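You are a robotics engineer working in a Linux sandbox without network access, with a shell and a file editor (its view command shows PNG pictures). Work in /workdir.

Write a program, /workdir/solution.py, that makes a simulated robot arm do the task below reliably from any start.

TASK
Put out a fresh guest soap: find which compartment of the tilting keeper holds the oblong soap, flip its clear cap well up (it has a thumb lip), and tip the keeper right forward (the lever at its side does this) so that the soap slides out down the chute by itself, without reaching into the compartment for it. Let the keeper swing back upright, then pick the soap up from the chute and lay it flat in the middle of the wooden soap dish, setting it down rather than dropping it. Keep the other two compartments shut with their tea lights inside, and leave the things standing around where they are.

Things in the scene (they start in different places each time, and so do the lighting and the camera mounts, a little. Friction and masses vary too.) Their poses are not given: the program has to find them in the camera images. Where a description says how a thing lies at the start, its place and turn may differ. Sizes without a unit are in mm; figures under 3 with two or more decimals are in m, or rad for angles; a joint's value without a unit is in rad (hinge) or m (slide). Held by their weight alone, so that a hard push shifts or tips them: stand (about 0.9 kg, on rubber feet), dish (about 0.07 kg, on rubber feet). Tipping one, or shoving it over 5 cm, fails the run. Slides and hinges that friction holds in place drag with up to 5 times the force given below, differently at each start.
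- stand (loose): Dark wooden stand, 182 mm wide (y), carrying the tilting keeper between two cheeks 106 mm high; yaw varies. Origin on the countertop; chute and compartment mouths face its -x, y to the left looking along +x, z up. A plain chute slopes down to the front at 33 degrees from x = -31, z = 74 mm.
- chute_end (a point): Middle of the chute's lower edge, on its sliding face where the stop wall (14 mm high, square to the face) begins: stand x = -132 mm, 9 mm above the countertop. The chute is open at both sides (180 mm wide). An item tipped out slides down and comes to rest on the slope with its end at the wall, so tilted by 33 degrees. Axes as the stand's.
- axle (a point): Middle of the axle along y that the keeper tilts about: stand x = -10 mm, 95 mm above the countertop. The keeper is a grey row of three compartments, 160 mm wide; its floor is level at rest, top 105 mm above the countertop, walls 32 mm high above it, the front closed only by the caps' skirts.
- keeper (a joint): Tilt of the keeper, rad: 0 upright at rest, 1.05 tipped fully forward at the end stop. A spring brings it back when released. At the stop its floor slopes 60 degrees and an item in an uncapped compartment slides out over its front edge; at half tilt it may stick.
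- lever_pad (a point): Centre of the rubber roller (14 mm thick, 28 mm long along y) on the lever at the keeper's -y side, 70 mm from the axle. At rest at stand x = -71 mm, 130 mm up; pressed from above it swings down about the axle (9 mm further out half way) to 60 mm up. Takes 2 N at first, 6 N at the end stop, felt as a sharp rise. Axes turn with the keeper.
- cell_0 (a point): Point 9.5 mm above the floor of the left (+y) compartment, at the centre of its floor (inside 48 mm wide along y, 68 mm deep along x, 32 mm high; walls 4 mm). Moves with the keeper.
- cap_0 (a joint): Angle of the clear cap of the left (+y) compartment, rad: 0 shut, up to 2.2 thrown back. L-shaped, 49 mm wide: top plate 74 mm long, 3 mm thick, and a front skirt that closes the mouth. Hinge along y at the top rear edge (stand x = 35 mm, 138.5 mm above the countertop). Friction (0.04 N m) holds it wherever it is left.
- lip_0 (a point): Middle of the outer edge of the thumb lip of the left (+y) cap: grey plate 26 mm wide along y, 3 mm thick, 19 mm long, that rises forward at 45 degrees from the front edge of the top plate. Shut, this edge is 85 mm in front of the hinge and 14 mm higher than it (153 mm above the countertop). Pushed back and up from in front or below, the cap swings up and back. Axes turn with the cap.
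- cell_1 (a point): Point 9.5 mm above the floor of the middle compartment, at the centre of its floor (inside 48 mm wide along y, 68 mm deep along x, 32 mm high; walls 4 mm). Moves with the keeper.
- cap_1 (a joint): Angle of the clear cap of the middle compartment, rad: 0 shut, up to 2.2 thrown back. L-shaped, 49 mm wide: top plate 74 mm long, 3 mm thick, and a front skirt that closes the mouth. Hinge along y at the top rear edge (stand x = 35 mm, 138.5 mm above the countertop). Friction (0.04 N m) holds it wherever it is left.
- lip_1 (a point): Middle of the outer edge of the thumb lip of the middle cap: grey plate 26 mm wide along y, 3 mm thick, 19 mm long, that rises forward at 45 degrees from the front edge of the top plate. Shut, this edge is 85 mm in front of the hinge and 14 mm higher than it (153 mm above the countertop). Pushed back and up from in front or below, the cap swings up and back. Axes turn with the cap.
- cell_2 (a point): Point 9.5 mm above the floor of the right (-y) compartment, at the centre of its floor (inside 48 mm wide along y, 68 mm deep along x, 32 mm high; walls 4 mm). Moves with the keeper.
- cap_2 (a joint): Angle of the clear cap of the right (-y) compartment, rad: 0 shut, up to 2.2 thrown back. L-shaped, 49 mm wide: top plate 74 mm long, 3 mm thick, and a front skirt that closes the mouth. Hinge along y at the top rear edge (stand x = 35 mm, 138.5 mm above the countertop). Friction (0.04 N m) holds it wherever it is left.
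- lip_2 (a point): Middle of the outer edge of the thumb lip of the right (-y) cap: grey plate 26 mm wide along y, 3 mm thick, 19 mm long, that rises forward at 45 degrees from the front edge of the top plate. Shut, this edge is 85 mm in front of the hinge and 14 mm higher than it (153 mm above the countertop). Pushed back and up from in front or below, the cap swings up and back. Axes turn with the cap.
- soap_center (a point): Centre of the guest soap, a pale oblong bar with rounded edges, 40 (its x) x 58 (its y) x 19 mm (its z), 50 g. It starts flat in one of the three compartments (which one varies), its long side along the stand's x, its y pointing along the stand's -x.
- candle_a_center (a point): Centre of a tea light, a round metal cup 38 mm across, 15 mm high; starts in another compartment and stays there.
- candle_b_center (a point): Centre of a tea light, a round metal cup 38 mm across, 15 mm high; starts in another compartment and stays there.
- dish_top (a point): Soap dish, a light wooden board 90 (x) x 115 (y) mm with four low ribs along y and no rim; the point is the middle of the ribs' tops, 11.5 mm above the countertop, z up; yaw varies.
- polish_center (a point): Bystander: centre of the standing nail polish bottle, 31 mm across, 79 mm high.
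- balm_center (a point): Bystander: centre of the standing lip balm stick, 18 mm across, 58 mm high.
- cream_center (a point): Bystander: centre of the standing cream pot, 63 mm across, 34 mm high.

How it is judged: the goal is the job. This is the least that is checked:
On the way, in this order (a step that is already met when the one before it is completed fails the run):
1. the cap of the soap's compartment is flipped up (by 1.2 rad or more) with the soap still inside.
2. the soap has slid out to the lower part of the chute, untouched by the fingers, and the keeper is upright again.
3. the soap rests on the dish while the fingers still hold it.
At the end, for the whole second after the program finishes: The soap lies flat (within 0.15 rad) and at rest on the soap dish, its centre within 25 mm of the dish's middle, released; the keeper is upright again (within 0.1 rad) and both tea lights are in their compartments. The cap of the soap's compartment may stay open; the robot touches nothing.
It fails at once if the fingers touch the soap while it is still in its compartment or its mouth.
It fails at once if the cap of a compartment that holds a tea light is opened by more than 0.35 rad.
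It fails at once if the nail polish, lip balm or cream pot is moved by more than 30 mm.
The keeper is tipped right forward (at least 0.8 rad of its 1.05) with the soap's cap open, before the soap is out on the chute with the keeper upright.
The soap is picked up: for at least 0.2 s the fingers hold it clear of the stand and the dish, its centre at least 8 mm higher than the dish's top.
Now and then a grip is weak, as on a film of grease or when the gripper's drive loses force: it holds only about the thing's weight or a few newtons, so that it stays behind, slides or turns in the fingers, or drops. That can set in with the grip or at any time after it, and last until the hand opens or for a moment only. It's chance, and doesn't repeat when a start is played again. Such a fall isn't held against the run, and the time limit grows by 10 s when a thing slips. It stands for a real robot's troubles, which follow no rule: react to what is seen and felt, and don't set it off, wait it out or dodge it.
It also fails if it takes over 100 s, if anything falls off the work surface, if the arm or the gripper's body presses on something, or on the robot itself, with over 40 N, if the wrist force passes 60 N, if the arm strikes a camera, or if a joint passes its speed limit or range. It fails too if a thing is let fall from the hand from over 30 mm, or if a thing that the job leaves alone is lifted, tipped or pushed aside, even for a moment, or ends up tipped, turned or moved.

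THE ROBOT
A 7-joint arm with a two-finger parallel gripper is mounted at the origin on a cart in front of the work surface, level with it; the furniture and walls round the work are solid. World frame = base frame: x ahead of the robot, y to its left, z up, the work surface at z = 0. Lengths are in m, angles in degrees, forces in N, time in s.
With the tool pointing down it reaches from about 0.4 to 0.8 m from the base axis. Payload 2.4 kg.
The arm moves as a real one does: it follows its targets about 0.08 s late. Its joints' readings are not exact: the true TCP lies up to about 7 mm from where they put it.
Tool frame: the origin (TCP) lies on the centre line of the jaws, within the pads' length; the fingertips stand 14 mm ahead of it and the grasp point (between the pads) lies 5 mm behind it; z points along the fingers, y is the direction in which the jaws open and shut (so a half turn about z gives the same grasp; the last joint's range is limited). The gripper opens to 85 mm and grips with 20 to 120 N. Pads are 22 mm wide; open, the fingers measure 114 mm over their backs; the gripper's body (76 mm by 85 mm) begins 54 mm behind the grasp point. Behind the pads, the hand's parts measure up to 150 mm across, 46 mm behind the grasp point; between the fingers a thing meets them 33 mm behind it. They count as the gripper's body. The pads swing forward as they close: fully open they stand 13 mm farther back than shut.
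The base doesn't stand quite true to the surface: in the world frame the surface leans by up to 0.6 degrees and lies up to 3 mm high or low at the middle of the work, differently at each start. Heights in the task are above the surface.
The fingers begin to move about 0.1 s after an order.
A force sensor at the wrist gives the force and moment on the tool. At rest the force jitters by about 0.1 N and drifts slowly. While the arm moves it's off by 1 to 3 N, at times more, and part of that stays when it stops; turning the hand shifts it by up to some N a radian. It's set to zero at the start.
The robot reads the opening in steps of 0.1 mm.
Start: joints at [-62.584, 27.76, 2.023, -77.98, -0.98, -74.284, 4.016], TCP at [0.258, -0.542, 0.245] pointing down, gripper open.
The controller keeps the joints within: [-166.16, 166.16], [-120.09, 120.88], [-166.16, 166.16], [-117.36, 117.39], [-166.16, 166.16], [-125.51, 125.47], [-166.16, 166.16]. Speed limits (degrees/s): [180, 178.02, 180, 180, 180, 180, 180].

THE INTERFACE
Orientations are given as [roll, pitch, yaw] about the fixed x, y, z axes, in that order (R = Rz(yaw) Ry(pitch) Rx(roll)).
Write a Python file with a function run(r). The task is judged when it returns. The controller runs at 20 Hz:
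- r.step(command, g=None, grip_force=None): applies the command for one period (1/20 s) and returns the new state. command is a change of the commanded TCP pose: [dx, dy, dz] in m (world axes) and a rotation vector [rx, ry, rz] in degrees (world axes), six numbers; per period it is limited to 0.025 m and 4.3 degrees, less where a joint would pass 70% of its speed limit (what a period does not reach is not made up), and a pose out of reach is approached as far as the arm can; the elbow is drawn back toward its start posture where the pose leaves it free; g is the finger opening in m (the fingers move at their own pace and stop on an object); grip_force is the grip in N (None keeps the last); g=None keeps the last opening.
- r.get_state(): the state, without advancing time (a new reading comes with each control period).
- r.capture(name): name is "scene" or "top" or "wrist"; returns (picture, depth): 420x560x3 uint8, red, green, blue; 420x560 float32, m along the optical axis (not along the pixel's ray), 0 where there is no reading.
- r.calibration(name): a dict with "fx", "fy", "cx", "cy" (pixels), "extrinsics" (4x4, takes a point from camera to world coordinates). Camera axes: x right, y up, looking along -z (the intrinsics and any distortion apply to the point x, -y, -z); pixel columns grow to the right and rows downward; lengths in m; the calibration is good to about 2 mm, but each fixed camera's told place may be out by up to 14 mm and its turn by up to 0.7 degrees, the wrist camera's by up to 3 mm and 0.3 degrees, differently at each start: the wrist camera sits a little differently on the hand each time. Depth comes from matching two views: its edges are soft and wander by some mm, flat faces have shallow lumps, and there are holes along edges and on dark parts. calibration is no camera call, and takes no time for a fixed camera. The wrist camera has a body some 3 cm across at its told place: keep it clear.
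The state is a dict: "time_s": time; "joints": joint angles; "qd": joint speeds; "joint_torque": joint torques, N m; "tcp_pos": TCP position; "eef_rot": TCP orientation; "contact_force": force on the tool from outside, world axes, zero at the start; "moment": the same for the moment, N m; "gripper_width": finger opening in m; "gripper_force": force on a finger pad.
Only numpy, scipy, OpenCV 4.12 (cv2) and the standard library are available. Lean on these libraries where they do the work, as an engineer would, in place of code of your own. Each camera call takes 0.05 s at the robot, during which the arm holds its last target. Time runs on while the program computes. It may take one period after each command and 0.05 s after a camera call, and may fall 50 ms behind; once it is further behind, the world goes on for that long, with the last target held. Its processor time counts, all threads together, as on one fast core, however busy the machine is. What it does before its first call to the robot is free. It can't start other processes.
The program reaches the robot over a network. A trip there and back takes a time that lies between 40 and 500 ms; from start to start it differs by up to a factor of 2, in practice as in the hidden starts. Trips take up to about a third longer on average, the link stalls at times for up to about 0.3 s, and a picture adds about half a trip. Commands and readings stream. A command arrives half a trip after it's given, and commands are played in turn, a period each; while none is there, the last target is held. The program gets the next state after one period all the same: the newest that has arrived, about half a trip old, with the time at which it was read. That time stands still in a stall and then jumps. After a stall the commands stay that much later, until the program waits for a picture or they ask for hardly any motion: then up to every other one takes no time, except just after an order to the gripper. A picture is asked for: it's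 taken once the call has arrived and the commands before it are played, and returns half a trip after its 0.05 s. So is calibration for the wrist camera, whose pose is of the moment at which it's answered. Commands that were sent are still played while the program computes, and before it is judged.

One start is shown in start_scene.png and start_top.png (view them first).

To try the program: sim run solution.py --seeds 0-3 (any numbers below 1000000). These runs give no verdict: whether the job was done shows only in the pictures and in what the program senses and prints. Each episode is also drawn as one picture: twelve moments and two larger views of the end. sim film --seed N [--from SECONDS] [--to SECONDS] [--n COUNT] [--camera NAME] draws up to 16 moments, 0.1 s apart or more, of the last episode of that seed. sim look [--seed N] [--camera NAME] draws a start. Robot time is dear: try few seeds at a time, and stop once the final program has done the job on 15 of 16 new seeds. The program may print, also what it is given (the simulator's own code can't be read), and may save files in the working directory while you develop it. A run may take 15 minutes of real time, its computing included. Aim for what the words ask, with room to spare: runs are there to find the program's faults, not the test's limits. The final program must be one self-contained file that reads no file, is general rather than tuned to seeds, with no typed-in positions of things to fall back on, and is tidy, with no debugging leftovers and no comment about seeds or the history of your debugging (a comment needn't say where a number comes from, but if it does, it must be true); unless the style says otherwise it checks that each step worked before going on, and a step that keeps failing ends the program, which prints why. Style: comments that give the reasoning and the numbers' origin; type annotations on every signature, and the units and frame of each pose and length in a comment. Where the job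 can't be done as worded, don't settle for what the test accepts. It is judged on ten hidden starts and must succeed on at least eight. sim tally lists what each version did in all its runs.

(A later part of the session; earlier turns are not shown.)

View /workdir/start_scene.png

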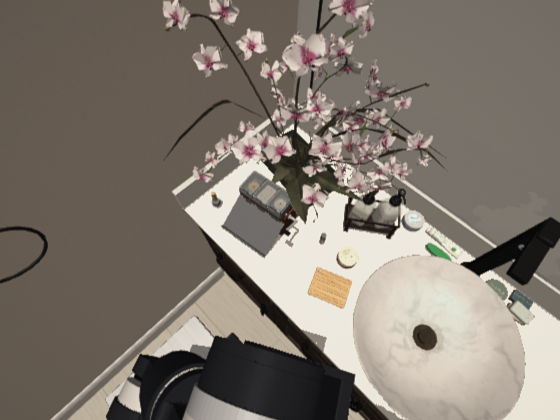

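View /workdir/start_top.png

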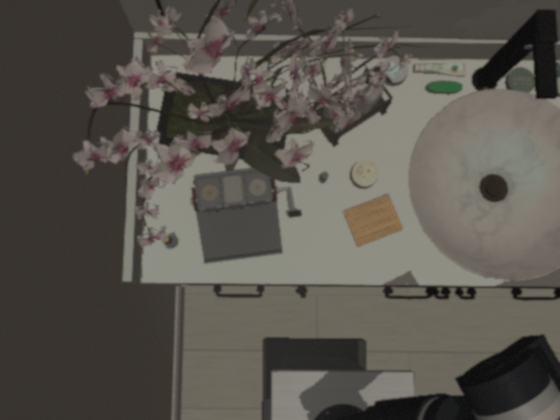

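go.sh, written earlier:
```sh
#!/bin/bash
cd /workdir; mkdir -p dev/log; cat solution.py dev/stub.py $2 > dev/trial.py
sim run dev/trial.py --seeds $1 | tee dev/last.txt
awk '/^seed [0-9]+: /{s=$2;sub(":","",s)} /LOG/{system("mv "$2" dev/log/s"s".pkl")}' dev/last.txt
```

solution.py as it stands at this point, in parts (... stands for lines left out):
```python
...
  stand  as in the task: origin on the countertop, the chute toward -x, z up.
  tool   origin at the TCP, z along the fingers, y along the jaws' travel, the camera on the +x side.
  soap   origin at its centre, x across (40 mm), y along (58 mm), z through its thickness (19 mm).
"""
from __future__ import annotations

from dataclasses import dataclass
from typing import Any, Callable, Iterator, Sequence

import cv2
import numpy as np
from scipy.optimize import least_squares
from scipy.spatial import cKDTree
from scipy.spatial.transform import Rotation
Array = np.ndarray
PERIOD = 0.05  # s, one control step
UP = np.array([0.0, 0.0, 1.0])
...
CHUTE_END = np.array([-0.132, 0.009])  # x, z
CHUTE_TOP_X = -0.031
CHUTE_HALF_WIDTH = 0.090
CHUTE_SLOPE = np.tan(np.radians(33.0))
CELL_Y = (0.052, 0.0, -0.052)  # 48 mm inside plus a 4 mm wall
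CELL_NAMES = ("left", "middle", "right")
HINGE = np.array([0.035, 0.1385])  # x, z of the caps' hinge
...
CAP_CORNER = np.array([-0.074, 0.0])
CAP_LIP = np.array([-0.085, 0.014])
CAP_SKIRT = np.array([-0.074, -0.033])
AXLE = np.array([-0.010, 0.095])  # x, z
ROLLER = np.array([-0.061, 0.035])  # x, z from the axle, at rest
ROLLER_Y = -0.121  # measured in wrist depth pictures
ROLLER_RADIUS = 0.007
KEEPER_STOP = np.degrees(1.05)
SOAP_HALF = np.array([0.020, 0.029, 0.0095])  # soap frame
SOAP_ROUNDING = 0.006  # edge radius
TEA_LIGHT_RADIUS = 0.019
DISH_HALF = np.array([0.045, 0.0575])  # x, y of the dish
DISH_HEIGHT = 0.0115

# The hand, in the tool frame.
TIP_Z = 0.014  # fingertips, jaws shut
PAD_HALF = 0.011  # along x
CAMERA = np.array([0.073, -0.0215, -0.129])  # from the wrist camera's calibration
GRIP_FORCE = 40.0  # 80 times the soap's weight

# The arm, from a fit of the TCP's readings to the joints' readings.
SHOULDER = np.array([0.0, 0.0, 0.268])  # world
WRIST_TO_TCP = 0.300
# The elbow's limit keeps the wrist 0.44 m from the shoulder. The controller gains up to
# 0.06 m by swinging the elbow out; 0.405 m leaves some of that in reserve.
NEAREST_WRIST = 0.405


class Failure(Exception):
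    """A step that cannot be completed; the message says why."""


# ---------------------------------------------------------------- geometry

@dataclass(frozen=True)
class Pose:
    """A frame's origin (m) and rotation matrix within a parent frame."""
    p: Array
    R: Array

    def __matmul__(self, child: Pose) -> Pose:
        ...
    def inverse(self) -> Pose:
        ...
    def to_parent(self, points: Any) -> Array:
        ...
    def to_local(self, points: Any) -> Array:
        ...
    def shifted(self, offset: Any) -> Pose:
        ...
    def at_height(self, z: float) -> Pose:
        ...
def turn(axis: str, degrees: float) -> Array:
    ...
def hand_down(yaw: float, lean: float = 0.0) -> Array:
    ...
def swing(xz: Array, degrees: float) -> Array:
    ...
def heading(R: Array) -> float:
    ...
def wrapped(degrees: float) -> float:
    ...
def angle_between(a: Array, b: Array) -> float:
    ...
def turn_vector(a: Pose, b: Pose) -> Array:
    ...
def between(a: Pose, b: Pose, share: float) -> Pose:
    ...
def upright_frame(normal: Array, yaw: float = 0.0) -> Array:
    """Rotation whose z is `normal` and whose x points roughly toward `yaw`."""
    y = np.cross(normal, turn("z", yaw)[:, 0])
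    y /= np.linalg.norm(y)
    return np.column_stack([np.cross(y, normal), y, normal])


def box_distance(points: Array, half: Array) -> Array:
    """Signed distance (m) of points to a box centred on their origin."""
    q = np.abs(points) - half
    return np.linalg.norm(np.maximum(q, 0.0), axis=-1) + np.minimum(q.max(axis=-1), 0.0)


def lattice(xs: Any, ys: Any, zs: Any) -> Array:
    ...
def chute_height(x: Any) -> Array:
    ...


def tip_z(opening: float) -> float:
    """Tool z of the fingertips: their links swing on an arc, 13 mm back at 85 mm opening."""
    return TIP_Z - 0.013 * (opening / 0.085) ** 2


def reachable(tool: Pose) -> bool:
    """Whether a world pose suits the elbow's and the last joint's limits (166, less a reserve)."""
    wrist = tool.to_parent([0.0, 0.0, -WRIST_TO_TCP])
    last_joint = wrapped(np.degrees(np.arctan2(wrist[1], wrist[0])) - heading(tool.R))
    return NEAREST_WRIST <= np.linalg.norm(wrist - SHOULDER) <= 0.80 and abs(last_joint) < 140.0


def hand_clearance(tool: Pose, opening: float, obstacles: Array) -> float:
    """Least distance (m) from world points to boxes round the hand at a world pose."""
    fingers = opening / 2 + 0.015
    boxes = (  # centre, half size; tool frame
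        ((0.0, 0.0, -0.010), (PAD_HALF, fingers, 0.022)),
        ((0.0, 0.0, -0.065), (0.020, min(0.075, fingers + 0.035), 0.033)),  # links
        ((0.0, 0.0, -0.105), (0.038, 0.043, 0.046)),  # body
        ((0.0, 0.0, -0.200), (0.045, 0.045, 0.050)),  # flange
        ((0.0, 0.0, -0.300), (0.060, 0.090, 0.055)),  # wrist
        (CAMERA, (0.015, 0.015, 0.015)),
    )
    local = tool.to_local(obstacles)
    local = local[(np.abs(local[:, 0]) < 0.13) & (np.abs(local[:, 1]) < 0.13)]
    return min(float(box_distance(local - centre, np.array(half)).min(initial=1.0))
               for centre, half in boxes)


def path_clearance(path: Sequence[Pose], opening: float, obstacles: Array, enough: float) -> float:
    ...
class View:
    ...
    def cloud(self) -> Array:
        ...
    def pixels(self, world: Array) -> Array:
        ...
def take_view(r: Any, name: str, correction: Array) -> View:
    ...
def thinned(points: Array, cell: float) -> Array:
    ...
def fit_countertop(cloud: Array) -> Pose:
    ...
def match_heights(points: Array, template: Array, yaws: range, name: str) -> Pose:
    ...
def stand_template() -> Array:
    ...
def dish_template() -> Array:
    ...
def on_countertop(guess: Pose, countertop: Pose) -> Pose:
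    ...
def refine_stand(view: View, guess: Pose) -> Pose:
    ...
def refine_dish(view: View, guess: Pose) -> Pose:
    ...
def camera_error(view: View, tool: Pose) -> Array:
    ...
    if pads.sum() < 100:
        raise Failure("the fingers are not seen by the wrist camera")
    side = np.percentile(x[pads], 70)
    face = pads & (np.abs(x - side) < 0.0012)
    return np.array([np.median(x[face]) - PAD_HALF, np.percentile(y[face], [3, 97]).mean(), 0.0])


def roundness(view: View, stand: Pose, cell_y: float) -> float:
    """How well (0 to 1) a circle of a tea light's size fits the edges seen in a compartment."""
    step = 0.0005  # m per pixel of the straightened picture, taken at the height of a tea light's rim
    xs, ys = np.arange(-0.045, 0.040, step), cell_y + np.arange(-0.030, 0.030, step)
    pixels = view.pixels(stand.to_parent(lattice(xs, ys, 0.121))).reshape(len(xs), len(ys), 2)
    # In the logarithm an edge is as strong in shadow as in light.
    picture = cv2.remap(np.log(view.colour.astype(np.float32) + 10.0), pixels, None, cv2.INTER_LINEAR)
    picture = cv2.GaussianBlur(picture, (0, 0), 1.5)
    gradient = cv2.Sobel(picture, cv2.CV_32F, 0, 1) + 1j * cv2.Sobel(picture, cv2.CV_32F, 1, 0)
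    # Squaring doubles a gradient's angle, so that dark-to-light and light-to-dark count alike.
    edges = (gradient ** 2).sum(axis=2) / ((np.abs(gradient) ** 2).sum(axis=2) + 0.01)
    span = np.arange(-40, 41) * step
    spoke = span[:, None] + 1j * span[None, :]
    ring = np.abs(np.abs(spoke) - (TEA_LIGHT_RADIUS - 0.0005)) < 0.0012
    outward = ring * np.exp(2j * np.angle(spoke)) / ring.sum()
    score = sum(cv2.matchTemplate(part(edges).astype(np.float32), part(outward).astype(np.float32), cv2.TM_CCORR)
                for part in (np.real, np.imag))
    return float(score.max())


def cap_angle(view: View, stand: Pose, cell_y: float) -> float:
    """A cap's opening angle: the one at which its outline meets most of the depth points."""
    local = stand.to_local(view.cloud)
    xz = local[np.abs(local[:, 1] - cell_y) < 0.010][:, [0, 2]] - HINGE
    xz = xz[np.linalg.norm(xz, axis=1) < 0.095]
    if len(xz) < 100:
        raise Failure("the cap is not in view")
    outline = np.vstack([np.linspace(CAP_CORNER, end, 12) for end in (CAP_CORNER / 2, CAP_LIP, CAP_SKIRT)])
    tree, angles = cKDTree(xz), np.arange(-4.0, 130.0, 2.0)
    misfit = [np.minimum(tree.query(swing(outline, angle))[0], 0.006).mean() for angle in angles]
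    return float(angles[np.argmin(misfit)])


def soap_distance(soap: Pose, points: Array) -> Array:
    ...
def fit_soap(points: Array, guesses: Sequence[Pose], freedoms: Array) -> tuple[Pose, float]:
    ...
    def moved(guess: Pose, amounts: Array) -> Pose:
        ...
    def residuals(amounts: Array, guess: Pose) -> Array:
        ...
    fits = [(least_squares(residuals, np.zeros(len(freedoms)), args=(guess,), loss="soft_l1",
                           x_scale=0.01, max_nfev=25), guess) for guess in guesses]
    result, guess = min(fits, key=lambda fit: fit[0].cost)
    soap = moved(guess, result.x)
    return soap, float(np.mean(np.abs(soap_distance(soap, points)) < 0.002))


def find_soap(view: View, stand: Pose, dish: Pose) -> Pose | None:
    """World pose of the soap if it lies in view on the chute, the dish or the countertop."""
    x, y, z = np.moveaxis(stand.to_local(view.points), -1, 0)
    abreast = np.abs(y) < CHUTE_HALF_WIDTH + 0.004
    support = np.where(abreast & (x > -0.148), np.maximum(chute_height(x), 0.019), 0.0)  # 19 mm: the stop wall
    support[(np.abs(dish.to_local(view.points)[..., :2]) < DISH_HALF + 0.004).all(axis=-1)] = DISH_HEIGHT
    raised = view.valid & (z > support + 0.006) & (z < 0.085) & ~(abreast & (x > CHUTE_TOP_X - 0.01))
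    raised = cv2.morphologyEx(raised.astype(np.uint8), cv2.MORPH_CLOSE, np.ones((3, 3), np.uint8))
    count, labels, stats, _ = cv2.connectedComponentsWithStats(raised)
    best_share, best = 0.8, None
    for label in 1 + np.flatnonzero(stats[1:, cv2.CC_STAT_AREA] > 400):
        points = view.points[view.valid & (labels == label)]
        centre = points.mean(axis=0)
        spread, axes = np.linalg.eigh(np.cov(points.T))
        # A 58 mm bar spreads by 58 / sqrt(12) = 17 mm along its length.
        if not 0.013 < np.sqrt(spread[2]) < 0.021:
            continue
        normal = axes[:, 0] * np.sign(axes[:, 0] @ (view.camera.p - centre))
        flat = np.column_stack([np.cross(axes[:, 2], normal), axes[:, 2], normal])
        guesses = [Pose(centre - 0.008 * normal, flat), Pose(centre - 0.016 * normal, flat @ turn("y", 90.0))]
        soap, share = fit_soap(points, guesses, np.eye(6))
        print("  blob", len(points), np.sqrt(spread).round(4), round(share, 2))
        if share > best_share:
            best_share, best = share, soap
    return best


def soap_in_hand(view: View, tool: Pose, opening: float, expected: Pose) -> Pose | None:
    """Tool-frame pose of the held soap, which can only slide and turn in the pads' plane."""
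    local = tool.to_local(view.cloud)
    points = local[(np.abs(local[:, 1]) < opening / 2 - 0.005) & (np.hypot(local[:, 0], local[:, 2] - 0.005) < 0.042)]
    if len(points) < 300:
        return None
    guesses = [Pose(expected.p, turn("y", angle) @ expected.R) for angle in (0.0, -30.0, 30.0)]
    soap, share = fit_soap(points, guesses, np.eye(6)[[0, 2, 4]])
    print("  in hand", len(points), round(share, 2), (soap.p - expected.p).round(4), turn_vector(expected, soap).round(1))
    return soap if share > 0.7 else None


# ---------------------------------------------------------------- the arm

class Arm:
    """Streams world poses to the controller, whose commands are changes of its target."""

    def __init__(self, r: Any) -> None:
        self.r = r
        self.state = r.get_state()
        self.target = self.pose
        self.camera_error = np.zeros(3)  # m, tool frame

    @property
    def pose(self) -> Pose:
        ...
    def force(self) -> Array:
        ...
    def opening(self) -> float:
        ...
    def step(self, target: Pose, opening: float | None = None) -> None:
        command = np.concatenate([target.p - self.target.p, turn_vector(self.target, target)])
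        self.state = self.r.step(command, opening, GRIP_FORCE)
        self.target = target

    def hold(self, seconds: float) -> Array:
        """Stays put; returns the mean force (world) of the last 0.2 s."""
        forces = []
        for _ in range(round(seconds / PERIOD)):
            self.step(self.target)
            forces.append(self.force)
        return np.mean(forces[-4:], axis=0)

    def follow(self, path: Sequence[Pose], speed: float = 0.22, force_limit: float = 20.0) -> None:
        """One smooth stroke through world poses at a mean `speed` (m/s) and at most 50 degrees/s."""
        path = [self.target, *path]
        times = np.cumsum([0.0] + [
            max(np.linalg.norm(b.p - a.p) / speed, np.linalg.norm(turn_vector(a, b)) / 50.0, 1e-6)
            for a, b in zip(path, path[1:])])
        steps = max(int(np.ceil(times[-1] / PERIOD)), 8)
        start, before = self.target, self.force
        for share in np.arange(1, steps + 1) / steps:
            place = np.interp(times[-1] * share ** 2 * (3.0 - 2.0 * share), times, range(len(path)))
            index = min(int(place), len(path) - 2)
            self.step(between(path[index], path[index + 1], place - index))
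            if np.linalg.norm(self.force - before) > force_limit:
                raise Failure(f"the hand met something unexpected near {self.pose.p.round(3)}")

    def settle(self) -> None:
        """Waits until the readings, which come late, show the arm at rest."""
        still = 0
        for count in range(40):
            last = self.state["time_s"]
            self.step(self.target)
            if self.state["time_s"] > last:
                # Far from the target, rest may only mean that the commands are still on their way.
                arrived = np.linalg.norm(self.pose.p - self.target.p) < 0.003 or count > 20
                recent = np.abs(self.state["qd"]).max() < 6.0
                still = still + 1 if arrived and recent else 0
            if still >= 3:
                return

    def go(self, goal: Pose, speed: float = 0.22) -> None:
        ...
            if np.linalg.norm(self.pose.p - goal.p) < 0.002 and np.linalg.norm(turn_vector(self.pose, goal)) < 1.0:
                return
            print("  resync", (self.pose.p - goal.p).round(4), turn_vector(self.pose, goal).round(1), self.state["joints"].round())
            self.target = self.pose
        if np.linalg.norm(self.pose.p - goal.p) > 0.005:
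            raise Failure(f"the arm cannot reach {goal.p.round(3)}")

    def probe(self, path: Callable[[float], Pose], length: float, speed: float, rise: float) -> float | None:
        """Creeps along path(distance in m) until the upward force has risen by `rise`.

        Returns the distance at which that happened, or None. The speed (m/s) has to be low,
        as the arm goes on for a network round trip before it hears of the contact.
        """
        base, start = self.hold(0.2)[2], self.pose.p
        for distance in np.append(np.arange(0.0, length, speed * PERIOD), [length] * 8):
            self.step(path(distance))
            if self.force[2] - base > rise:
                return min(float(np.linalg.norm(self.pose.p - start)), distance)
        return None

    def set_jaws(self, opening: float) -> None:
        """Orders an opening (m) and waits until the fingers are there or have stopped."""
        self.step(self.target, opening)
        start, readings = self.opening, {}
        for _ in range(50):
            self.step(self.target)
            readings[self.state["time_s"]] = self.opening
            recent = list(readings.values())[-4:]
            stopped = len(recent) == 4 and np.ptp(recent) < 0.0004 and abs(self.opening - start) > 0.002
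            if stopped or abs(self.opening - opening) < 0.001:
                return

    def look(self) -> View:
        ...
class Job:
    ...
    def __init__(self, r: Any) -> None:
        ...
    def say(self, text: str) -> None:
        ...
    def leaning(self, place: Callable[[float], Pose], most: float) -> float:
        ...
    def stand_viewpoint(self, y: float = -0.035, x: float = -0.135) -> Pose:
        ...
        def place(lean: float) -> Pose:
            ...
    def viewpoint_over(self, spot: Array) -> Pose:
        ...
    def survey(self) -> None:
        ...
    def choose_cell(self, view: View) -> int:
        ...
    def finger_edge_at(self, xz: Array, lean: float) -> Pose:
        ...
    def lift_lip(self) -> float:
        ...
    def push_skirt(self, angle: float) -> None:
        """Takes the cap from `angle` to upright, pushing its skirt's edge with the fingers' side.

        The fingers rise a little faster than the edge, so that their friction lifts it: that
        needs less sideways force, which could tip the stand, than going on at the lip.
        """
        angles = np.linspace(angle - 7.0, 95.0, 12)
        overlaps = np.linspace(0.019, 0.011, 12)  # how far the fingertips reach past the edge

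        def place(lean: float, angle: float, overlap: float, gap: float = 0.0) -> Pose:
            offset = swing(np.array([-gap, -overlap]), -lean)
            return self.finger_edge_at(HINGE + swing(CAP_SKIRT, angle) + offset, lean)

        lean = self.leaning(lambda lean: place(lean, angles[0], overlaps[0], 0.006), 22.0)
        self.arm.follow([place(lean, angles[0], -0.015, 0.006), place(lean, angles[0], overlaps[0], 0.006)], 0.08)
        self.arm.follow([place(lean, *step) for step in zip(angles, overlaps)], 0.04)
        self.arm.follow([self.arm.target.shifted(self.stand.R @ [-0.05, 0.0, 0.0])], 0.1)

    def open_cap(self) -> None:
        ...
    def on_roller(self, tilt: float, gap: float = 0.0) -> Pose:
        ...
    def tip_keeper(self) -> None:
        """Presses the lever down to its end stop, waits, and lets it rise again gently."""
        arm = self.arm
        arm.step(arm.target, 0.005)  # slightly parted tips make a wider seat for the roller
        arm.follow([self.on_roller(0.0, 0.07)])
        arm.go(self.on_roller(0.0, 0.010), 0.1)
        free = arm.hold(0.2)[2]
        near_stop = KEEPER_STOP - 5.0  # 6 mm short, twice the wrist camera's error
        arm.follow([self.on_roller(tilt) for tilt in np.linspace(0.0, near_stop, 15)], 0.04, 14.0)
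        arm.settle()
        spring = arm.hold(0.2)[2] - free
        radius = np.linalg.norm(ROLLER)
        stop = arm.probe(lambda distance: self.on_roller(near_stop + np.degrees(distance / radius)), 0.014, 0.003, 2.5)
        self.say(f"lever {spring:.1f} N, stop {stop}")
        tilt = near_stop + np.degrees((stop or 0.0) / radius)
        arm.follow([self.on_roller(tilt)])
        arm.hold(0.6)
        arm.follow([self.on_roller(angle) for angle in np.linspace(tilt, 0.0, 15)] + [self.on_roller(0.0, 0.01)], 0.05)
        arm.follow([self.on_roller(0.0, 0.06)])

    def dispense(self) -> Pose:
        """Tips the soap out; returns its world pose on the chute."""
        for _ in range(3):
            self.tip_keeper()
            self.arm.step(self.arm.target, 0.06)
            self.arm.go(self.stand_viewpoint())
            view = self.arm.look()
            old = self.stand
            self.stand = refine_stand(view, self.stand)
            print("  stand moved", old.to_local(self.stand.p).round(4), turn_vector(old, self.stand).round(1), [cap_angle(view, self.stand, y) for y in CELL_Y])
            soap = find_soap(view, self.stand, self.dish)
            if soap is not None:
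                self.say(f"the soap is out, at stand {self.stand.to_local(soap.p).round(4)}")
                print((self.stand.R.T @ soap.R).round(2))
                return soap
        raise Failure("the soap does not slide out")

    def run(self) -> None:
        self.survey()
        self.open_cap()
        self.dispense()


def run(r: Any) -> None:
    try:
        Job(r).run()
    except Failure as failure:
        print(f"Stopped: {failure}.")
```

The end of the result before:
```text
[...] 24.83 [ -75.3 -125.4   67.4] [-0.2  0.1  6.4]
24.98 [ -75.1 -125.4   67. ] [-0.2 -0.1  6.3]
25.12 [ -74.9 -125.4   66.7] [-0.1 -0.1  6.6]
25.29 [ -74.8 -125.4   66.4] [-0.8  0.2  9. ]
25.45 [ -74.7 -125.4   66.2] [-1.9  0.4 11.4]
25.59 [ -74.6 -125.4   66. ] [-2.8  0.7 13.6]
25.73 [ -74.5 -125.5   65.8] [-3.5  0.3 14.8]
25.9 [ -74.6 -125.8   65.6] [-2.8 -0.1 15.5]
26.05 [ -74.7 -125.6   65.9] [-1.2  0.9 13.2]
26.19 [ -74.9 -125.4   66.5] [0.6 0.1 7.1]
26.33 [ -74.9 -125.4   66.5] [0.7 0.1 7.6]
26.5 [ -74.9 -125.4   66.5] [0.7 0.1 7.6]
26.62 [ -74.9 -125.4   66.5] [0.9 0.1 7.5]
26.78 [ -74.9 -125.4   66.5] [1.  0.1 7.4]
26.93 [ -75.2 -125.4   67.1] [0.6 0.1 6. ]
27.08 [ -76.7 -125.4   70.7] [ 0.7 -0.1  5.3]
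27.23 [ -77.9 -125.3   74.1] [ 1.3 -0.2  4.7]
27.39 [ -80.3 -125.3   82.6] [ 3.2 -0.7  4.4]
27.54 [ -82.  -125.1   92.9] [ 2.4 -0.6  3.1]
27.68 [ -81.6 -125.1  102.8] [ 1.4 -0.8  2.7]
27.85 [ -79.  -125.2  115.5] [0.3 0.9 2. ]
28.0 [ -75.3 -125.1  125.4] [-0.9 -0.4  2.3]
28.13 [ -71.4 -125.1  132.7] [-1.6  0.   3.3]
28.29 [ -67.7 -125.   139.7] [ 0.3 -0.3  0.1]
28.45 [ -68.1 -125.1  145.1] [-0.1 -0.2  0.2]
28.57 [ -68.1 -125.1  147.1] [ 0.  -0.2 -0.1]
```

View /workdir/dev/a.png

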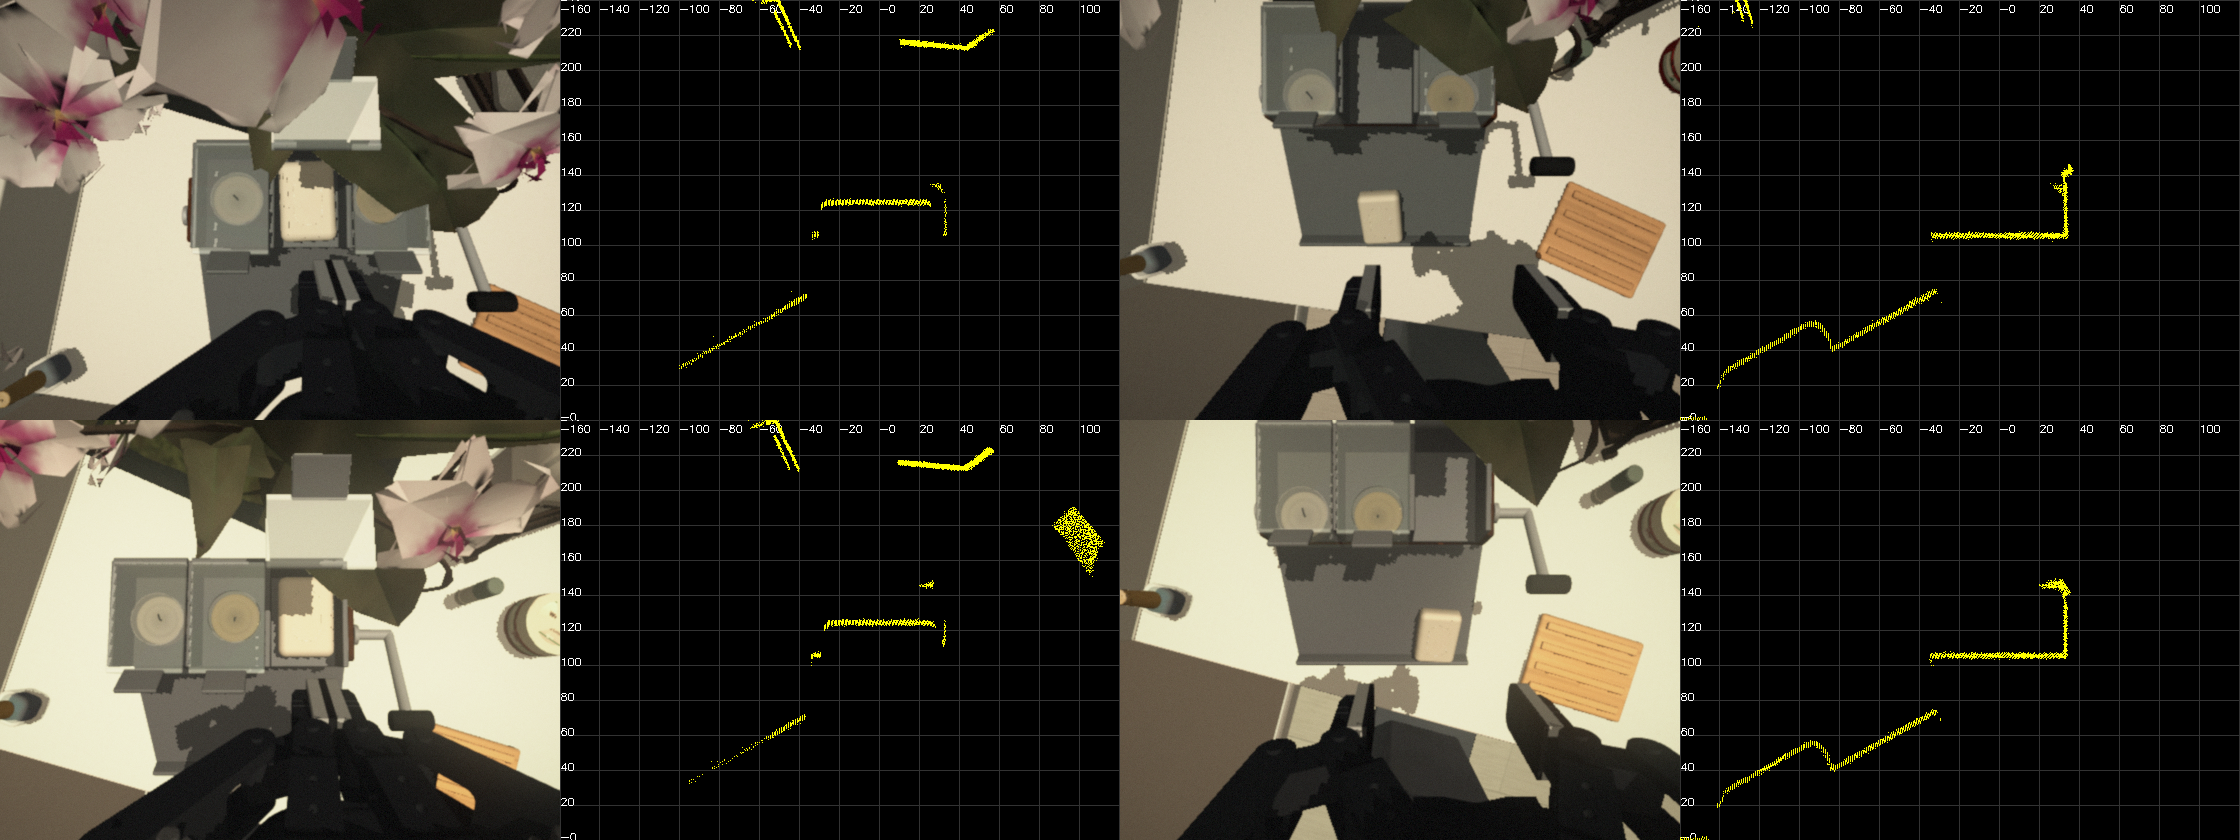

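```bash
cd /workdir; python3 - <<'E'
s=open('solution.py').read()
def rep(a,b):
    global s
    assert s.count(a)==1,a
    s=s.replace(a,b)
def span(a,b,new):
    global s
    i=s.index(a);j=s.index(b,i);s=s[:i]+new+s[j:]
rep("GRIP_FORCE = 40.0  # 80 times the soap's weight","GRIP_FORCE = 25.0  # 50 times the soap's weight, yet it would slide before the wrist is overloaded\nJAW_ROOM = 0.022  # how much wider than the soap the jaws open round it")
rep("from typing import Any, Callable, Iterator, Sequence","from typing import Any, Callable, Iterator, Sequence")
rep('''# ---------------------------------------------------------------- geometry
''','''class Slip(Exception):
    """The soap is not, or no longer, between the fingers."""


# ---------------------------------------------------------------- geometry
''')
span("def reachable(","def hand_clearance",'''def wrist_distance(tool: Pose) -> float:
    """Distance (m) from shoulder to wrist at a world pose."""
    return float(np.linalg.norm(tool.to_parent([0.0, 0.0, -WRIST_TO_TCP]) - SHOULDER))


def reachable(tool: Pose) -> bool:
    """Whether a world pose suits the elbow's and the last joint's limits (166, less a reserve)."""
    wrist = tool.to_parent([0.0, 0.0, -WRIST_TO_TCP])
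    last_joint = wrapped(np.degrees(np.arctan2(wrist[1], wrist[0])) - heading(tool.R))
    return NEAREST_WRIST <= wrist_distance(tool) <= 0.80 and abs(last_joint) < 135.0


def tilt_of(tool: Pose) -> float:
    """How far the fingers point from straight down, at a world pose."""
    return angle_between(tool.R[:, 2], -UP)


def stand_outline(open_cell: int) -> Array:
    """Stand points on everything of it that the hand could hit, with one cap open."""
    across = np.linspace(-CHUTE_HALF_WIDTH, CHUTE_HALF_WIDTH, 19)
    chute = lattice(np.linspace(CHUTE_END[0], CHUTE_TOP_X, 11), across, 0.0)
    chute[:, 2] = chute_height(chute[:, 0])
    parts = [chute, lattice(-0.141, across, 0.021),  # the stop wall's top
             lattice(np.linspace(-0.039, 0.039, 7), across[[0, -1]], np.linspace(0.07, 0.106, 4)),  # cheeks
             lattice(np.linspace(-0.039, 0.039, 7), np.linspace(-0.08, 0.08, 13), [0.105, 0.14])]  # keeper
    for cell, y in enumerate(CELL_Y):
        for corner, half_width in ((CAP_LIP, 0.013), (CAP_CORNER, 0.0245), (CAP_SKIRT, 0.0245)):
            x, z = HINGE + swing(corner, 90.0 if cell == open_cell else 2.0)
            parts.append(lattice(x, y + np.linspace(-half_width, half_width, 5), z))
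    x, z = AXLE + ROLLER
    rim = [-ROLLER_RADIUS, ROLLER_RADIUS]
    parts.append(lattice(np.add(x, rim), ROLLER_Y + np.linspace(-0.014, 0.014, 4), np.add(z, rim)))
    parts.append(np.linspace([AXLE[0], ROLLER_Y, AXLE[1]], [x, ROLLER_Y, z], 7))
    return np.vstack(parts)


def grasps(soap: Pose) -> Iterator[tuple[Pose, float, float]]:
    """Ways to hold the soap such that it can be laid flat.

    Yields the tool's pose in the soap's parent frame, the width held (m), and the tool's
    slant against the soap's normal, which will be its tilt at the dish.
    """
    for side_up in (0.0, 180.0):
        for quarter in range(4):
            frame = soap @ Pose(np.zeros(3), turn("x", side_up) @ turn("z", 90.0 * quarter))
            width = 2 * SOAP_HALF[(quarter + 1) % 2]
            for slant in np.arange(-45.0, 46.0, 3.0):
                R = hand_down(0.0, slant)
                # The pads' lower corner stays 4 mm above the underside, more than the camera's
                # error, and the pads cross the soap just above its centre.
                height = 0.004 - SOAP_HALF[2] + PAD_HALF * abs(np.sin(np.radians(slant)))
                tips = 0.003 * UP + R[:, 2] * (height - 0.003) / R[2, 2]
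                yield frame @ Pose(tips - tip_z(width) * R[:, 2], R), width, abs(slant)


''')
rep("    \"\"\"Least distance (m) from world points to boxes round the hand at a world pose.\"\"\"","    \"\"\"Least distance (m) from world points to boxes round the hand at a world pose.\n\n    The boxes follow the description and the links as the wrist camera sees them; those of\n    flange and wrist are generous estimates.\n    \"\"\"")
span("def roundness(","def cap_angle",'''def roundness(view: View, stand: Pose, cell_y: float) -> float:
    """How well (0 to 1) a circle of a tea light's size fits the edges seen in a compartment."""
    step = 0.0005  # m per pixel of the straightened picture, taken at the height of a tea light's rim
    xs, ys = np.arange(-0.045, 0.040, step), cell_y + np.arange(-0.030, 0.030, step)
    pixels = view.pixels(stand.to_parent(lattice(xs, ys, 0.121))).reshape(len(xs), len(ys), 2)
    # In the logarithm an edge is as strong in shadow as in light.
    picture = cv2.remap(np.log(view.colour.astype(np.float32) + 10.0), pixels, None, cv2.INTER_LINEAR)
    picture = cv2.GaussianBlur(picture, (0, 0), 1.5)
    gradient = cv2.Sobel(picture, cv2.CV_32F, 0, 1) + 1j * cv2.Sobel(picture, cv2.CV_32F, 1, 0)
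    # Squaring doubles a gradient's angle, so that dark-to-light and light-to-dark count alike.
    edges = (gradient ** 2).sum(axis=2) / ((np.abs(gradient) ** 2).sum(axis=2) + 0.01)
    span = np.arange(-40, 41) * step
    spoke = span[:, None] + 1j * span[None, :]
    ring = np.abs(np.abs(spoke) - (TEA_LIGHT_RADIUS - 0.0005)) < 0.0012
    # Only the diagonal parts of the edges count: walls and soap run along the axes.
    outward = (ring * np.sin(2 * np.angle(spoke))).astype(np.float32)
    score = cv2.matchTemplate(edges.imag.astype(np.float32), outward, cv2.TM_CCORR)
    return float(score.max() / (outward ** 2).sum())


def keeper_upright(view: View, stand: Pose) -> bool:
    """Whether the lever's roller is seen at rest; a tilt of 0.1 rad would lower it by 6 mm."""
    x, y, z = stand.to_local(view.cloud).T
    rest = AXLE + ROLLER
    top = (np.abs(x - rest[0]) < 0.006) & (np.abs(y - ROLLER_Y) < 0.012) & (np.abs(z - rest[1] - ROLLER_RADIUS) < 0.004)
    return top.sum() > 20


''')
span("def find_soap","def soap_in_hand",'''def find_soap(view: View, stand: Pose, dish: Pose, surroundings: Array) -> Pose | None:
    """World pose of the soap if it lies in view on the chute, the dish or the countertop."""
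    x, y, z = np.moveaxis(stand.to_local(view.points), -1, 0)
    abreast = np.abs(y) < CHUTE_HALF_WIDTH + 0.004
    support = np.where(abreast & (x > -0.148), np.maximum(chute_height(x), 0.019), 0.0)  # 19 mm: the stop wall
    support[(np.abs(dish.to_local(view.points)[..., :2]) < DISH_HALF + 0.004).all(axis=-1)] = DISH_HEIGHT
    raised = view.valid & (z > support + 0.006) & (z < 0.085) & ~(abreast & (x > CHUTE_TOP_X - 0.01))
    # What stood there from the start is not the soap.
    raised[raised] = np.isinf(cKDTree(surroundings).query(view.points[raised], distance_upper_bound=0.012)[0])
    blobs = cv2.morphologyEx(raised.astype(np.uint8), cv2.MORPH_CLOSE, np.ones((3, 3), np.uint8))
    _, labels, stats, _ = cv2.connectedComponentsWithStats(blobs)
    best_share, best = 0.8, None
    for label in 1 + np.flatnonzero(stats[1:, cv2.CC_STAT_AREA] > 400):
        points = view.points[raised & (labels == label)]
        centre = points.mean(axis=0)
        variance, axes = np.linalg.eigh(np.cov(points.T))
        _, width, length = np.sqrt(12 * np.abs(variance))  # of an evenly filled rectangle
        if not (0.014 < width < 0.05 and 0.04 < length < 0.072):
            continue
        normal = axes[:, 0] * np.sign(axes[:, 0] @ (view.camera.p - centre))
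        flat = np.column_stack([np.cross(axes[:, 2], normal), axes[:, 2], normal])
        guesses = [Pose(centre - 0.008 * normal, flat), Pose(centre - 0.016 * normal, flat @ turn("y", 90.0))]
        soap, share = fit_soap(points, guesses, np.eye(6))
        print("  blob", len(points), round(width, 3), round(length, 3), round(share, 2))
        if share > best_share:
            best_share, best = share, soap
    return best


''')
span("def soap_in_hand","# ---------------------------------------------------------------- the arm",'''def soap_in_hand(view: View, tool: Pose, opening: float, expected: Pose, floor: float) -> Pose:
    """Tool-frame pose of the held soap, which can only slide and turn in the pads' plane.

    Points below world height `floor` are left out.
    """
    local = tool.to_local(view.cloud[view.cloud[:, 2] > floor])
    points = local[(np.abs(local[:, 1]) < opening / 2 - 0.005) & (np.hypot(local[:, 0], local[:, 2] - 0.012) < 0.048)]
    if len(points) < 300:
        raise Slip("it is not seen between the fingers")
    guesses = [Pose(expected.p, turn("y", angle) @ expected.R) for angle in (0.0, -35.0, 35.0)]
    soap, share = fit_soap(points, guesses, np.eye(6)[[0, 2, 4]])
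    print("  in hand", len(points), round(share, 2), (soap.p - expected.p).round(4), turn_vector(expected, soap).round(1))
    return soap if share > 0.6 else expected


def resting_pose(held: Pose, opening: float, dish: Pose, yaw: float) -> tuple[Pose, bool]:
    """World tool pose that lays the soap, `held` in the tool frame, on the middle of the dish.

    The flag tells whether it will lie flat there, carried by the dish. If the soap has slid or
    turned too far for that, the pose sets it down as well as can be, to be gripped afresh.
    """
    normal = -held.R[:, 2] * np.sign(held.R[2, 2])
    slant = float(np.degrees(np.arctan2(normal[0], -normal[2])))
    possible = float(np.clip(slant, -48.0, 48.0))  # any more and the hand's body nears the dish
    R = hand_down(yaw, possible)
    centre = R @ held.p
    underside = centre[2] - np.abs((R @ held.R)[2]) @ (SOAP_HALF - SOAP_ROUNDING) - SOAP_ROUNDING
    tips = R[2, 2] * tip_z(opening) - PAD_HALF * abs(R[2, 0])
    tool = Pose(-np.append(centre[:2], min(underside, tips)), R)
    return dish @ tool, slant == possible and underside < tips


''')
span("    def follow(","    def settle",'''    def follow(self, path: Sequence[Pose], speed: float = 0.22, force_limit: float = 15.0) -> None:
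        """One smooth stroke through world poses at a mean `speed` (m/s) and at most 50 degrees/s."""
        path = [self.target, *path]
        times = np.cumsum([0.0] + [
            max(np.linalg.norm(b.p - a.p) / speed, np.linalg.norm(turn_vector(a, b)) / 50.0, 1e-6)
            for a, b in zip(path, path[1:])])
        steps = max(int(np.ceil(times[-1] / PERIOD)), 8)
        before = self.force
        for share in np.arange(1, steps + 1) / steps:
            place = np.interp(times[-1] * share ** 2 * (3.0 - 2.0 * share), times, range(len(path)))
            index = min(int(place), len(path) - 2)
            self.step(between(path[index], path[index + 1], place - index))
            if np.linalg.norm(self.force - before) > force_limit:
                raise Failure(f"the hand met something unexpected near {self.pose.p.round(3)}")

''')
rep('''        self.target = target

''','''        self.target = target
        if self.held_width is not None and self.opening < self.held_width - 0.012:
            self.held_width = None
            raise Slip("the fingers have closed on nothing")

''')
rep('''        self.camera_error = np.zeros(3)  # m, tool frame
''','''        self.camera_error = np.zeros(3)  # m, tool frame
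        self.held_width: float | None = None  # m; while set, every step watches the grip
''')
span("    def probe(","    def set_jaws",'''    def probe(self, path: Callable[[float], Pose], length: float) -> float | None:
        """Creeps down along path(distance in m) to a firm contact; returns its distance, or None.

        The arm goes on for about 0.4 s before it hears of a contact, and it is some 10 N/mm
        stiff (measured at the lever's stop): at 2 mm/s that makes 8 N, relieved at once.
        """
        base, start = self.hold(0.2)[2], self.pose.p
        for distance in np.append(np.arange(0.0, length, 0.002 * PERIOD), [length] * 8):
            self.step(path(distance))
            if self.force[2] - base > 1.5:
                contact = min(float(np.linalg.norm(self.pose.p - start)), distance)
                self.step(path(contact))
                return contact
        return None

''')
rep("place(lean, angles[0], overlaps[0], 0.006), 22.0)","place(lean, angles[0], overlaps[0], 0.006), 30.0)")
rep("self.stand.R @ [-0.05, 0.0, 0.0]","self.stand.R @ [-0.06, 0.0, 0.0]")
span("        free = arm.hold(0.2)[2]","        arm.hold(0.6)",'''        free = arm.hold(0.2)[2]
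        tilt = KEEPER_STOP - 4.0  # 5 mm short, more than the wrist camera's error
        arm.follow([self.on_roller(angle) for angle in np.linspace(0.0, tilt, 15)], 0.04)
        arm.settle()
        spring = arm.hold(0.2)[2] - free
        if spring < 2.0:
            self.say("the fingers missed the lever")
        elif spring < 9.0:  # the spring alone takes 6 N
            per_metre = np.degrees(1.0 / np.linalg.norm(ROLLER))
            stop = arm.probe(lambda distance: self.on_roller(tilt + per_metre * distance), 0.012)
            tilt += per_metre * (0.012 if stop is None else stop)
            self.say(f"the lever takes {spring:.1f} N; its end stop was {'not ' if stop is None else ''}felt {stop}")
''')
span("    def dispense(","def run(r",'''    def dispense(self) -> Pose:
        """Tips the soap out; returns its world pose on the chute."""
        for _ in range(3):
            self.tip_keeper()
            self.arm.step(self.arm.target, 0.06)
            self.arm.go(self.stand_viewpoint())
            view = self.arm.look()
            old = self.stand
            self.stand = refine_stand(view, self.stand)
            print("  stand moved", old.to_local(self.stand.p).round(4), turn_vector(old, self.stand).round(1), [cap_angle(view, self.stand, y) for y in CELL_Y])
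            soap = find_soap(view, self.stand, self.dish, self.surroundings)
            if not keeper_upright(view, self.stand):
                self.say("the keeper has not swung back")
            elif soap is None or self.stand.to_local(soap.p)[0] > -0.095:  # -0.113 when at the wall
                self.say("the soap has not slid down")
            else:
                self.say(f"the soap is out, at stand {self.stand.to_local(soap.p).round(3)}")
                return soap
        raise Failure("the soap does not come out with the keeper upright again")

    def obstacles(self) -> Array:
        """World points of the stand and of the things around."""
        return np.vstack([self.surroundings, self.stand.to_parent(stand_outline(self.cell))])

    def plan_grasp(self, soap: Pose) -> tuple[Pose, float]:
        """The world tool pose and width (m) of the best grasp within reach."""
        floor = self.stand.to_local(soap.p) * [1, 1, 0] + lattice(*[np.arange(-0.16, 0.17, 0.02)] * 2, 0.0)
        dish = lattice(*(np.linspace(-half, half, 9) for half in DISH_HALF), 0.0)
        obstacles = np.vstack([self.obstacles(), self.stand.to_parent(floor), self.dish.to_parent(dish)])
        # What the soap lies on comes close to the fingertips by design.
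        axis = np.abs(soap.R[2]).argmax()
        local = soap.to_local(obstacles)
        distance = np.linalg.norm(local, axis=1)
        support = (local[:, axis] * np.sign(soap.R[2, axis]) < 0.003 - SOAP_HALF[axis]) & (distance < 0.055)
        obstacles = obstacles[~support & (distance < 0.4)]

        # Costs in degrees of slant: a square grip overlaps the soap most, but not at the price
        # of a long turn of the hand, of gripping it lengthwise, or of the elbow's last reserve.
        options = [(slant + 0.3 * tilt_of(tool) + 0.05 * abs(heading(tool.R)) + 500.0 * width
                    + 300.0 * max(0.0, 0.425 - wrist_distance(tool)), tool, width)
                   for tool, width, slant in grasps(soap)
                   if tilt_of(tool) < 47.0 and abs(tool.R[2, 1]) < 0.45 and reachable(tool)]
        best_cost, best = np.inf, None
        for cost, tool, width in sorted(options, key=lambda option: option[0]):
            if cost >= best_cost:
                break
            room = path_clearance([tool.shifted(0.1 * UP), tool], width + JAW_ROOM, obstacles, 0.001)
            cost += 4000.0 * max(0.0, 0.010 - room)
            if room >= 0.001 and cost < best_cost:
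                best_cost, best = cost, (tool, width)
                br = room
        if best is None:
            raise Failure("the soap lies where the hand cannot get round it")
        print("  grasp tilt", round(tilt_of(best[0])), "yaw", round(heading(best[0].R)), "room", round(br, 4), "wrist", round(wrist_distance(best[0]), 3), best[1])
        return best

    def pick_up(self, soap: Pose) -> Pose:
        """Grips and lifts the soap at a world pose; returns its pose in the tool frame."""
        arm = self.arm
        tool, width = self.plan_grasp(soap)
        arm.step(arm.target, width + JAW_ROOM)
        if np.linalg.norm(turn_vector(arm.target, tool)) > 20.0 or np.linalg.norm((arm.target.p - tool.p)[:2]) > 0.1:
            arm.follow([tool.at_height(CLEAR_HEIGHT)])
        arm.follow([tool.shifted(0.04 * UP)], 0.16)
        arm.go(tool.shifted(0.02 * UP), 0.05)
        arm.go(tool, 0.03)
        print("  joints", arm.state["joints"].round(), (arm.pose.p - tool.p).round(4))
        arm.set_jaws(0.0)
        print("  width", arm.opening, arm.force.round(1), arm.state["gripper_force"])
        if abs(arm.opening - width) > 0.006:
            arm.set_jaws(width + JAW_ROOM)
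            raise Slip("the grip is not as wide as the soap")
        arm.held_width = arm.opening
        expected = tool.inverse() @ soap
        arm.follow([tool.shifted(0.06 * UP)], 0.07)
        arm.settle()
        return self.check_grip(Pose(expected.p * [1, 0, 1], squared(expected.R)), -1.0)

    def check_grip(self, expected: Pose, floor: float) -> Pose:
        """Looks at the held soap; returns its pose in the tool frame."""
        view = self.arm.look()
        return soap_in_hand(view, self.arm.pose, self.arm.opening, expected, floor)

    def plan_carry(self, held: Pose) -> tuple[list[Pose], float]:
        """World waypoints to above the dish and the hand's yaw there (dish frame).

        Low paths are preferred, as a soap that slips then has less far to fall.
        """
        start, opening = self.arm.target, self.arm.opening + JAW_ROOM
        obstacles = self.obstacles()
        obstacles = obstacles[np.linalg.norm(obstacles - (start.p + self.dish.p) / 2, axis=1) < 0.5]
        options = []
        for yaw in np.arange(-180.0, 180.0, 12.0):
            rest = resting_pose(held, self.arm.opening, self.dish, yaw)[0]
            if not (reachable(rest) and wrist_distance(rest) > 0.43):
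                continue
            rotation = abs(heading(rest.R) - heading(start.R))
            for height in (start.p[2], 0.135, CLEAR_HEIGHT):
                path = [start.at_height(max(height, start.p[2])), rest.at_height(height)]
                options.append((rotation + 500.0 * height, path, rest, yaw))
        best_cost, best = np.inf, None
        for cost, path, rest, yaw in sorted(options, key=lambda option: option[0]):
            if cost >= best_cost:
                break
            room = path_clearance([rest.at_height(CLEAR_HEIGHT), rest], opening, obstacles, 0.004)
            if room >= 0.004:
                room = min(room, path_clearance(path, opening, obstacles, 0.004))
            cost += 10000.0 * max(0.0, 0.020 - room)
            if room >= 0.004 and cost < best_cost:
                best_cost, best = cost, (path, yaw)
                br = room
        if best is None:
            raise Failure("there is no room for the hand at the dish")
        print("  carry", [round(p.p[2], 3) for p in best[0]], "yaw", round(heading(best[0][-1].R)), "tilt", round(tilt_of(best[0][-1])), "room", round(br, 4))
        return best

    def set_down(self, held: Pose) -> bool:
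        """Carries the soap to the dish and releases it there; tells whether the dish bore it first."""
        arm = self.arm
        path, yaw = self.plan_carry(held)
        for waypoint in path:
            if np.linalg.norm(waypoint.p - arm.target.p) > 0.001:
                arm.follow([waypoint], 0.14)
        # At 20 mm the fingertips would still clear a soap that has dropped onto the dish.
        arm.go(resting_pose(held, arm.opening, self.dish, yaw)[0].shifted(0.02 * UP), 0.08)
        held = self.check_grip(held, self.dish.p[2] + 0.004)
        rest, flat = resting_pose(held, arm.opening, self.dish, yaw)
        if np.linalg.norm(turn_vector(arm.target, rest)) > 4.0 or rest.p[2] > arm.target.p[2] - 0.01:
            arm.go(rest.shifted(0.02 * UP), 0.05)
        arm.go(rest.shifted(0.003 * UP), 0.02)
        contact = arm.probe(lambda distance: rest.shifted((0.003 - distance) * UP), 0.012)
        force = arm.hold(0.5)
        print("  contact", contact, flat, force.round(1), arm.opening)
        arm.held_width = None
        arm.set_jaws(arm.opening + JAW_ROOM)
        arm.follow([arm.target.shifted(0.03 * UP)], 0.06)
        return flat and contact is not None

    def seek_soap(self) -> Pose:
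        """Rises, then looks over dish and chute, the nearer first; returns the soap's world pose."""
        arm = self.arm
        arm.held_width = None
        arm.follow([arm.target.at_height(max(CLEAR_HEIGHT, arm.target.p[2]))], 0.16)
        arm.step(arm.target, 0.085)
        viewpoints = [self.viewpoint_over(self.dish.p), self.stand_viewpoint()]
        viewpoints.sort(key=lambda pose: np.linalg.norm(pose.p - arm.target.p))
        gap = self.stand.to_parent([-0.14, -0.12, 0.0])
        for viewpoint in (*viewpoints, self.viewpoint_over(gap)):
            arm.go(viewpoint)
            soap = find_soap(arm.look(), self.stand, self.dish, self.surroundings)
            if soap is not None:
                return soap
        raise Failure("the soap is nowhere to be seen")

    def serve(self, soap: Pose) -> None:
        """Moves the soap from its world pose to the dish, picking it up again as often as needed."""
        for _ in range(4):
            laid = False
            try:
                laid = self.set_down(self.pick_up(soap))
            except Slip as slip:
                self.say(f"the soap slipped: {slip}")
            soap = self.seek_soap()
            on_dish = self.dish.inverse() @ soap
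            off_centre, slope = np.hypot(*on_dish.p[:2]), np.degrees(np.arccos(min(1.0, abs(on_dish.R[2, 2]))))
            self.say(f"the soap lies {1000 * off_centre:.0f} mm from the dish's middle, {slope:.0f} degrees from flat {on_dish.p.round(4)}")
            if laid and off_centre < 0.012 and slope < 5.0:
                return
        raise Failure("the soap could not be laid on the dish")

    def run(self) -> None:
        self.survey()
        self.open_cap()
        self.serve(self.dispense())
        self.say("done")


''')
rep('''def box_distance(''','''def squared(R: Array) -> Array:
    """The rotation nearest to R that has one axis exactly along y, as the jaws make it."""
    axis = R[:, np.abs(R[1]).argmax()]
    return Rotation.align_vectors([[0.0, np.sign(axis[1]), 0.0]], [axis])[0].as_matrix() @ R


def box_distance(''')
rep('''# The arm, from a fit''','''CLEAR_HEIGHT = 0.19  # world z of the TCP at which the hand passes over the lever and the shut caps

# The arm, from a fit''')
open('solution.py','w').write(s)
E
dev/go.sh 0-2
```

```text
seed 0: ran (51.28 s, 0.23 s of it while the program computed)
  peaks (forces smoothed over 0.04 s; joint_speed as a share of its limit): {'wrist_N': 12.58, 'joint_speed': 0.42}
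  printed:
      cam [-0.0016  0.0007  0.    ] [ 0.0001 -0.      0.    ]
      7.2 s  stand at [0.56  0.228 0.002], yaw 9; dish at [ 0.46  -0.022  0.013]
      7.2 s  roundness [0.78 0.18 0.38]
      lip lean 22.0
     16.3 s  the middle cap stands at 96 degrees
     25.4 s  the lever takes 6.2 N; its end stop was felt 0.004246681348050104
      stand moved [ 0.0001 -0.0004  0.0001] [-0. -0.  0.] [6.0, -4.0, 6.0]
      blob 1991 0.037 0.059 1.0
     31.6 s  the soap is out, at stand [-0.112  0.003  0.033]
      grasp tilt 15 yaw 13 room 0.0104 wrist 0.427 0.04
      joints [  47.   29.  -16. -117.    2.  -21.   19.] [-0.0001 -0.0005  0.0008]
      width 0.039312 [-3.6 -1.   2.9] 24.758697152137756
      in hand 7273 1.0 [0.0006 0.     0.0016] [ 0.  -0.4  0. ]
      carry [np.float64(0.104), np.float64(0.104)] yaw 22 tilt 18 room 0.0187
      in hand 7279 1.0 [0.     0.     0.0001] [ 0. -0.  0.]
      contact 0.0037618148379460824 True [-2.7 -0.1 10.1] 0.039312
      blob 2253 0.036 0.054 1.0
     49.7 s  the soap lies 1 mm from the dish's middle, 0 degrees from flat [-0.0004  0.0005  0.0099]
     49.7 s  done
    LOG /workdir/dev/log/1799226083732.pkl
seed 1: ran (53.82 s, 0.38 s of it while the program computed)
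  peaks (forces smoothed over 0.04 s; joint_speed as a share of its limit): {'wrist_N': 13.35, 'joint_speed': 0.48}
  printed:
      cam [-0.0011 -0.0023  0.    ] [-0.     -0.0001  0.    ]
      7.0 s  stand at [ 0.523  0.23  -0.001], yaw 16; dish at [ 0.44  -0.015  0.012]
      7.0 s  roundness [0.68 0.6  0.31]
      lip lean 22.0
     16.7 s  the right cap stands at 96 degrees
     26.5 s  the lever takes 6.3 N; its end stop was felt 0.0038416860303656514
      stand moved [0.0007 0.0004 0.0003] [ 0.1 -0.   0. ] [6.0, 4.0, -4.0]
      blob 2006 0.037 0.059 1.0
     32.8 s  the soap is out, at stand [-0.112 -0.055  0.033]
      grasp tilt 9 yaw 12 room 0.0107 wrist 0.416 0.04
      joints [  36.   27.  -16. -117.   17.  -29.   -5.] [-0.0001 -0.0005  0.0002]
      width 0.039312 [-0.3  1.2  0.8] 25.492216050624847
      in hand 6767 1.0 [0.0006 0.     0.0009] [ 0. -0.  0.]
      carry [np.float64(0.135), np.float64(0.135)] yaw -25 tilt 25 room 0.0211
      in hand 6752 1.0 [ 0.0002  0.     -0.    ] [ 0. -0.  0.]
      contact 0.002313517348979049 True [0.3 0.5 5.7] 0.039312
      blob 2210 0.036 0.053 1.0
     52.2 s  the soap lies 1 mm from the dish's middle, 0 degrees from flat [-0.0011 -0.0001  0.0099]
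     52.2 s  done
    LOG /workdir/dev/log/1799226071595.pkl
seed 2: ran (42.38 s, 0.49 s of it while the program computed)
  peaks (forces smoothed over 0.04 s; joint_speed as a share of its limit): {'wrist_N': 14.63, 'joint_speed': 0.6}
  printed:
      cam [-0.0025  0.0002  0.    ] [-0. -0.  0.]
      7.9 s  stand at [ 0.514  0.265 -0.003], yaw 5; dish at [0.526 0.024 0.008]
      7.9 s  roundness [0.73 0.68 0.17]
      lip lean 22.0
     17.6 s  the right cap stands at 96 degrees
     27.7 s  the lever takes 6.8 N; its end stop was felt 0.0030526149036362374
      stand moved [0.0007 0.0001 0.0005] [ 0.  -0.1  0. ] [6.0, 4.0, -4.0]
      blob 1983 0.037 0.059 1.0
     34.1 s  the soap is out, at stand [-0.112 -0.055  0.033]
      grasp tilt 6 yaw 3 room 0.0095 wrist 0.426 0.04
      joints [  42.   28.  -13. -117.    9.  -31.   20.] [-0.0001 -0.0005  0.0002]
      width 0.039312 [-1.5  0.2  0.7] 25.55639773607254
      in hand 6422 1.0 [0.0003 0.     0.0004] [-0.  -0.1 -0. ]
    Stopped: there is no room for the hand at the dish
    LOG /workdir/dev/log/1799226048483.pkl
seed 0 drawn, picture: /workdir/pics/film_32_0.png
seed 1 drawn, picture: /workdir/pics/film_32_1.png
seed 2 drawn, picture: /workdir/pics/film_32_2.png
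3 run
```

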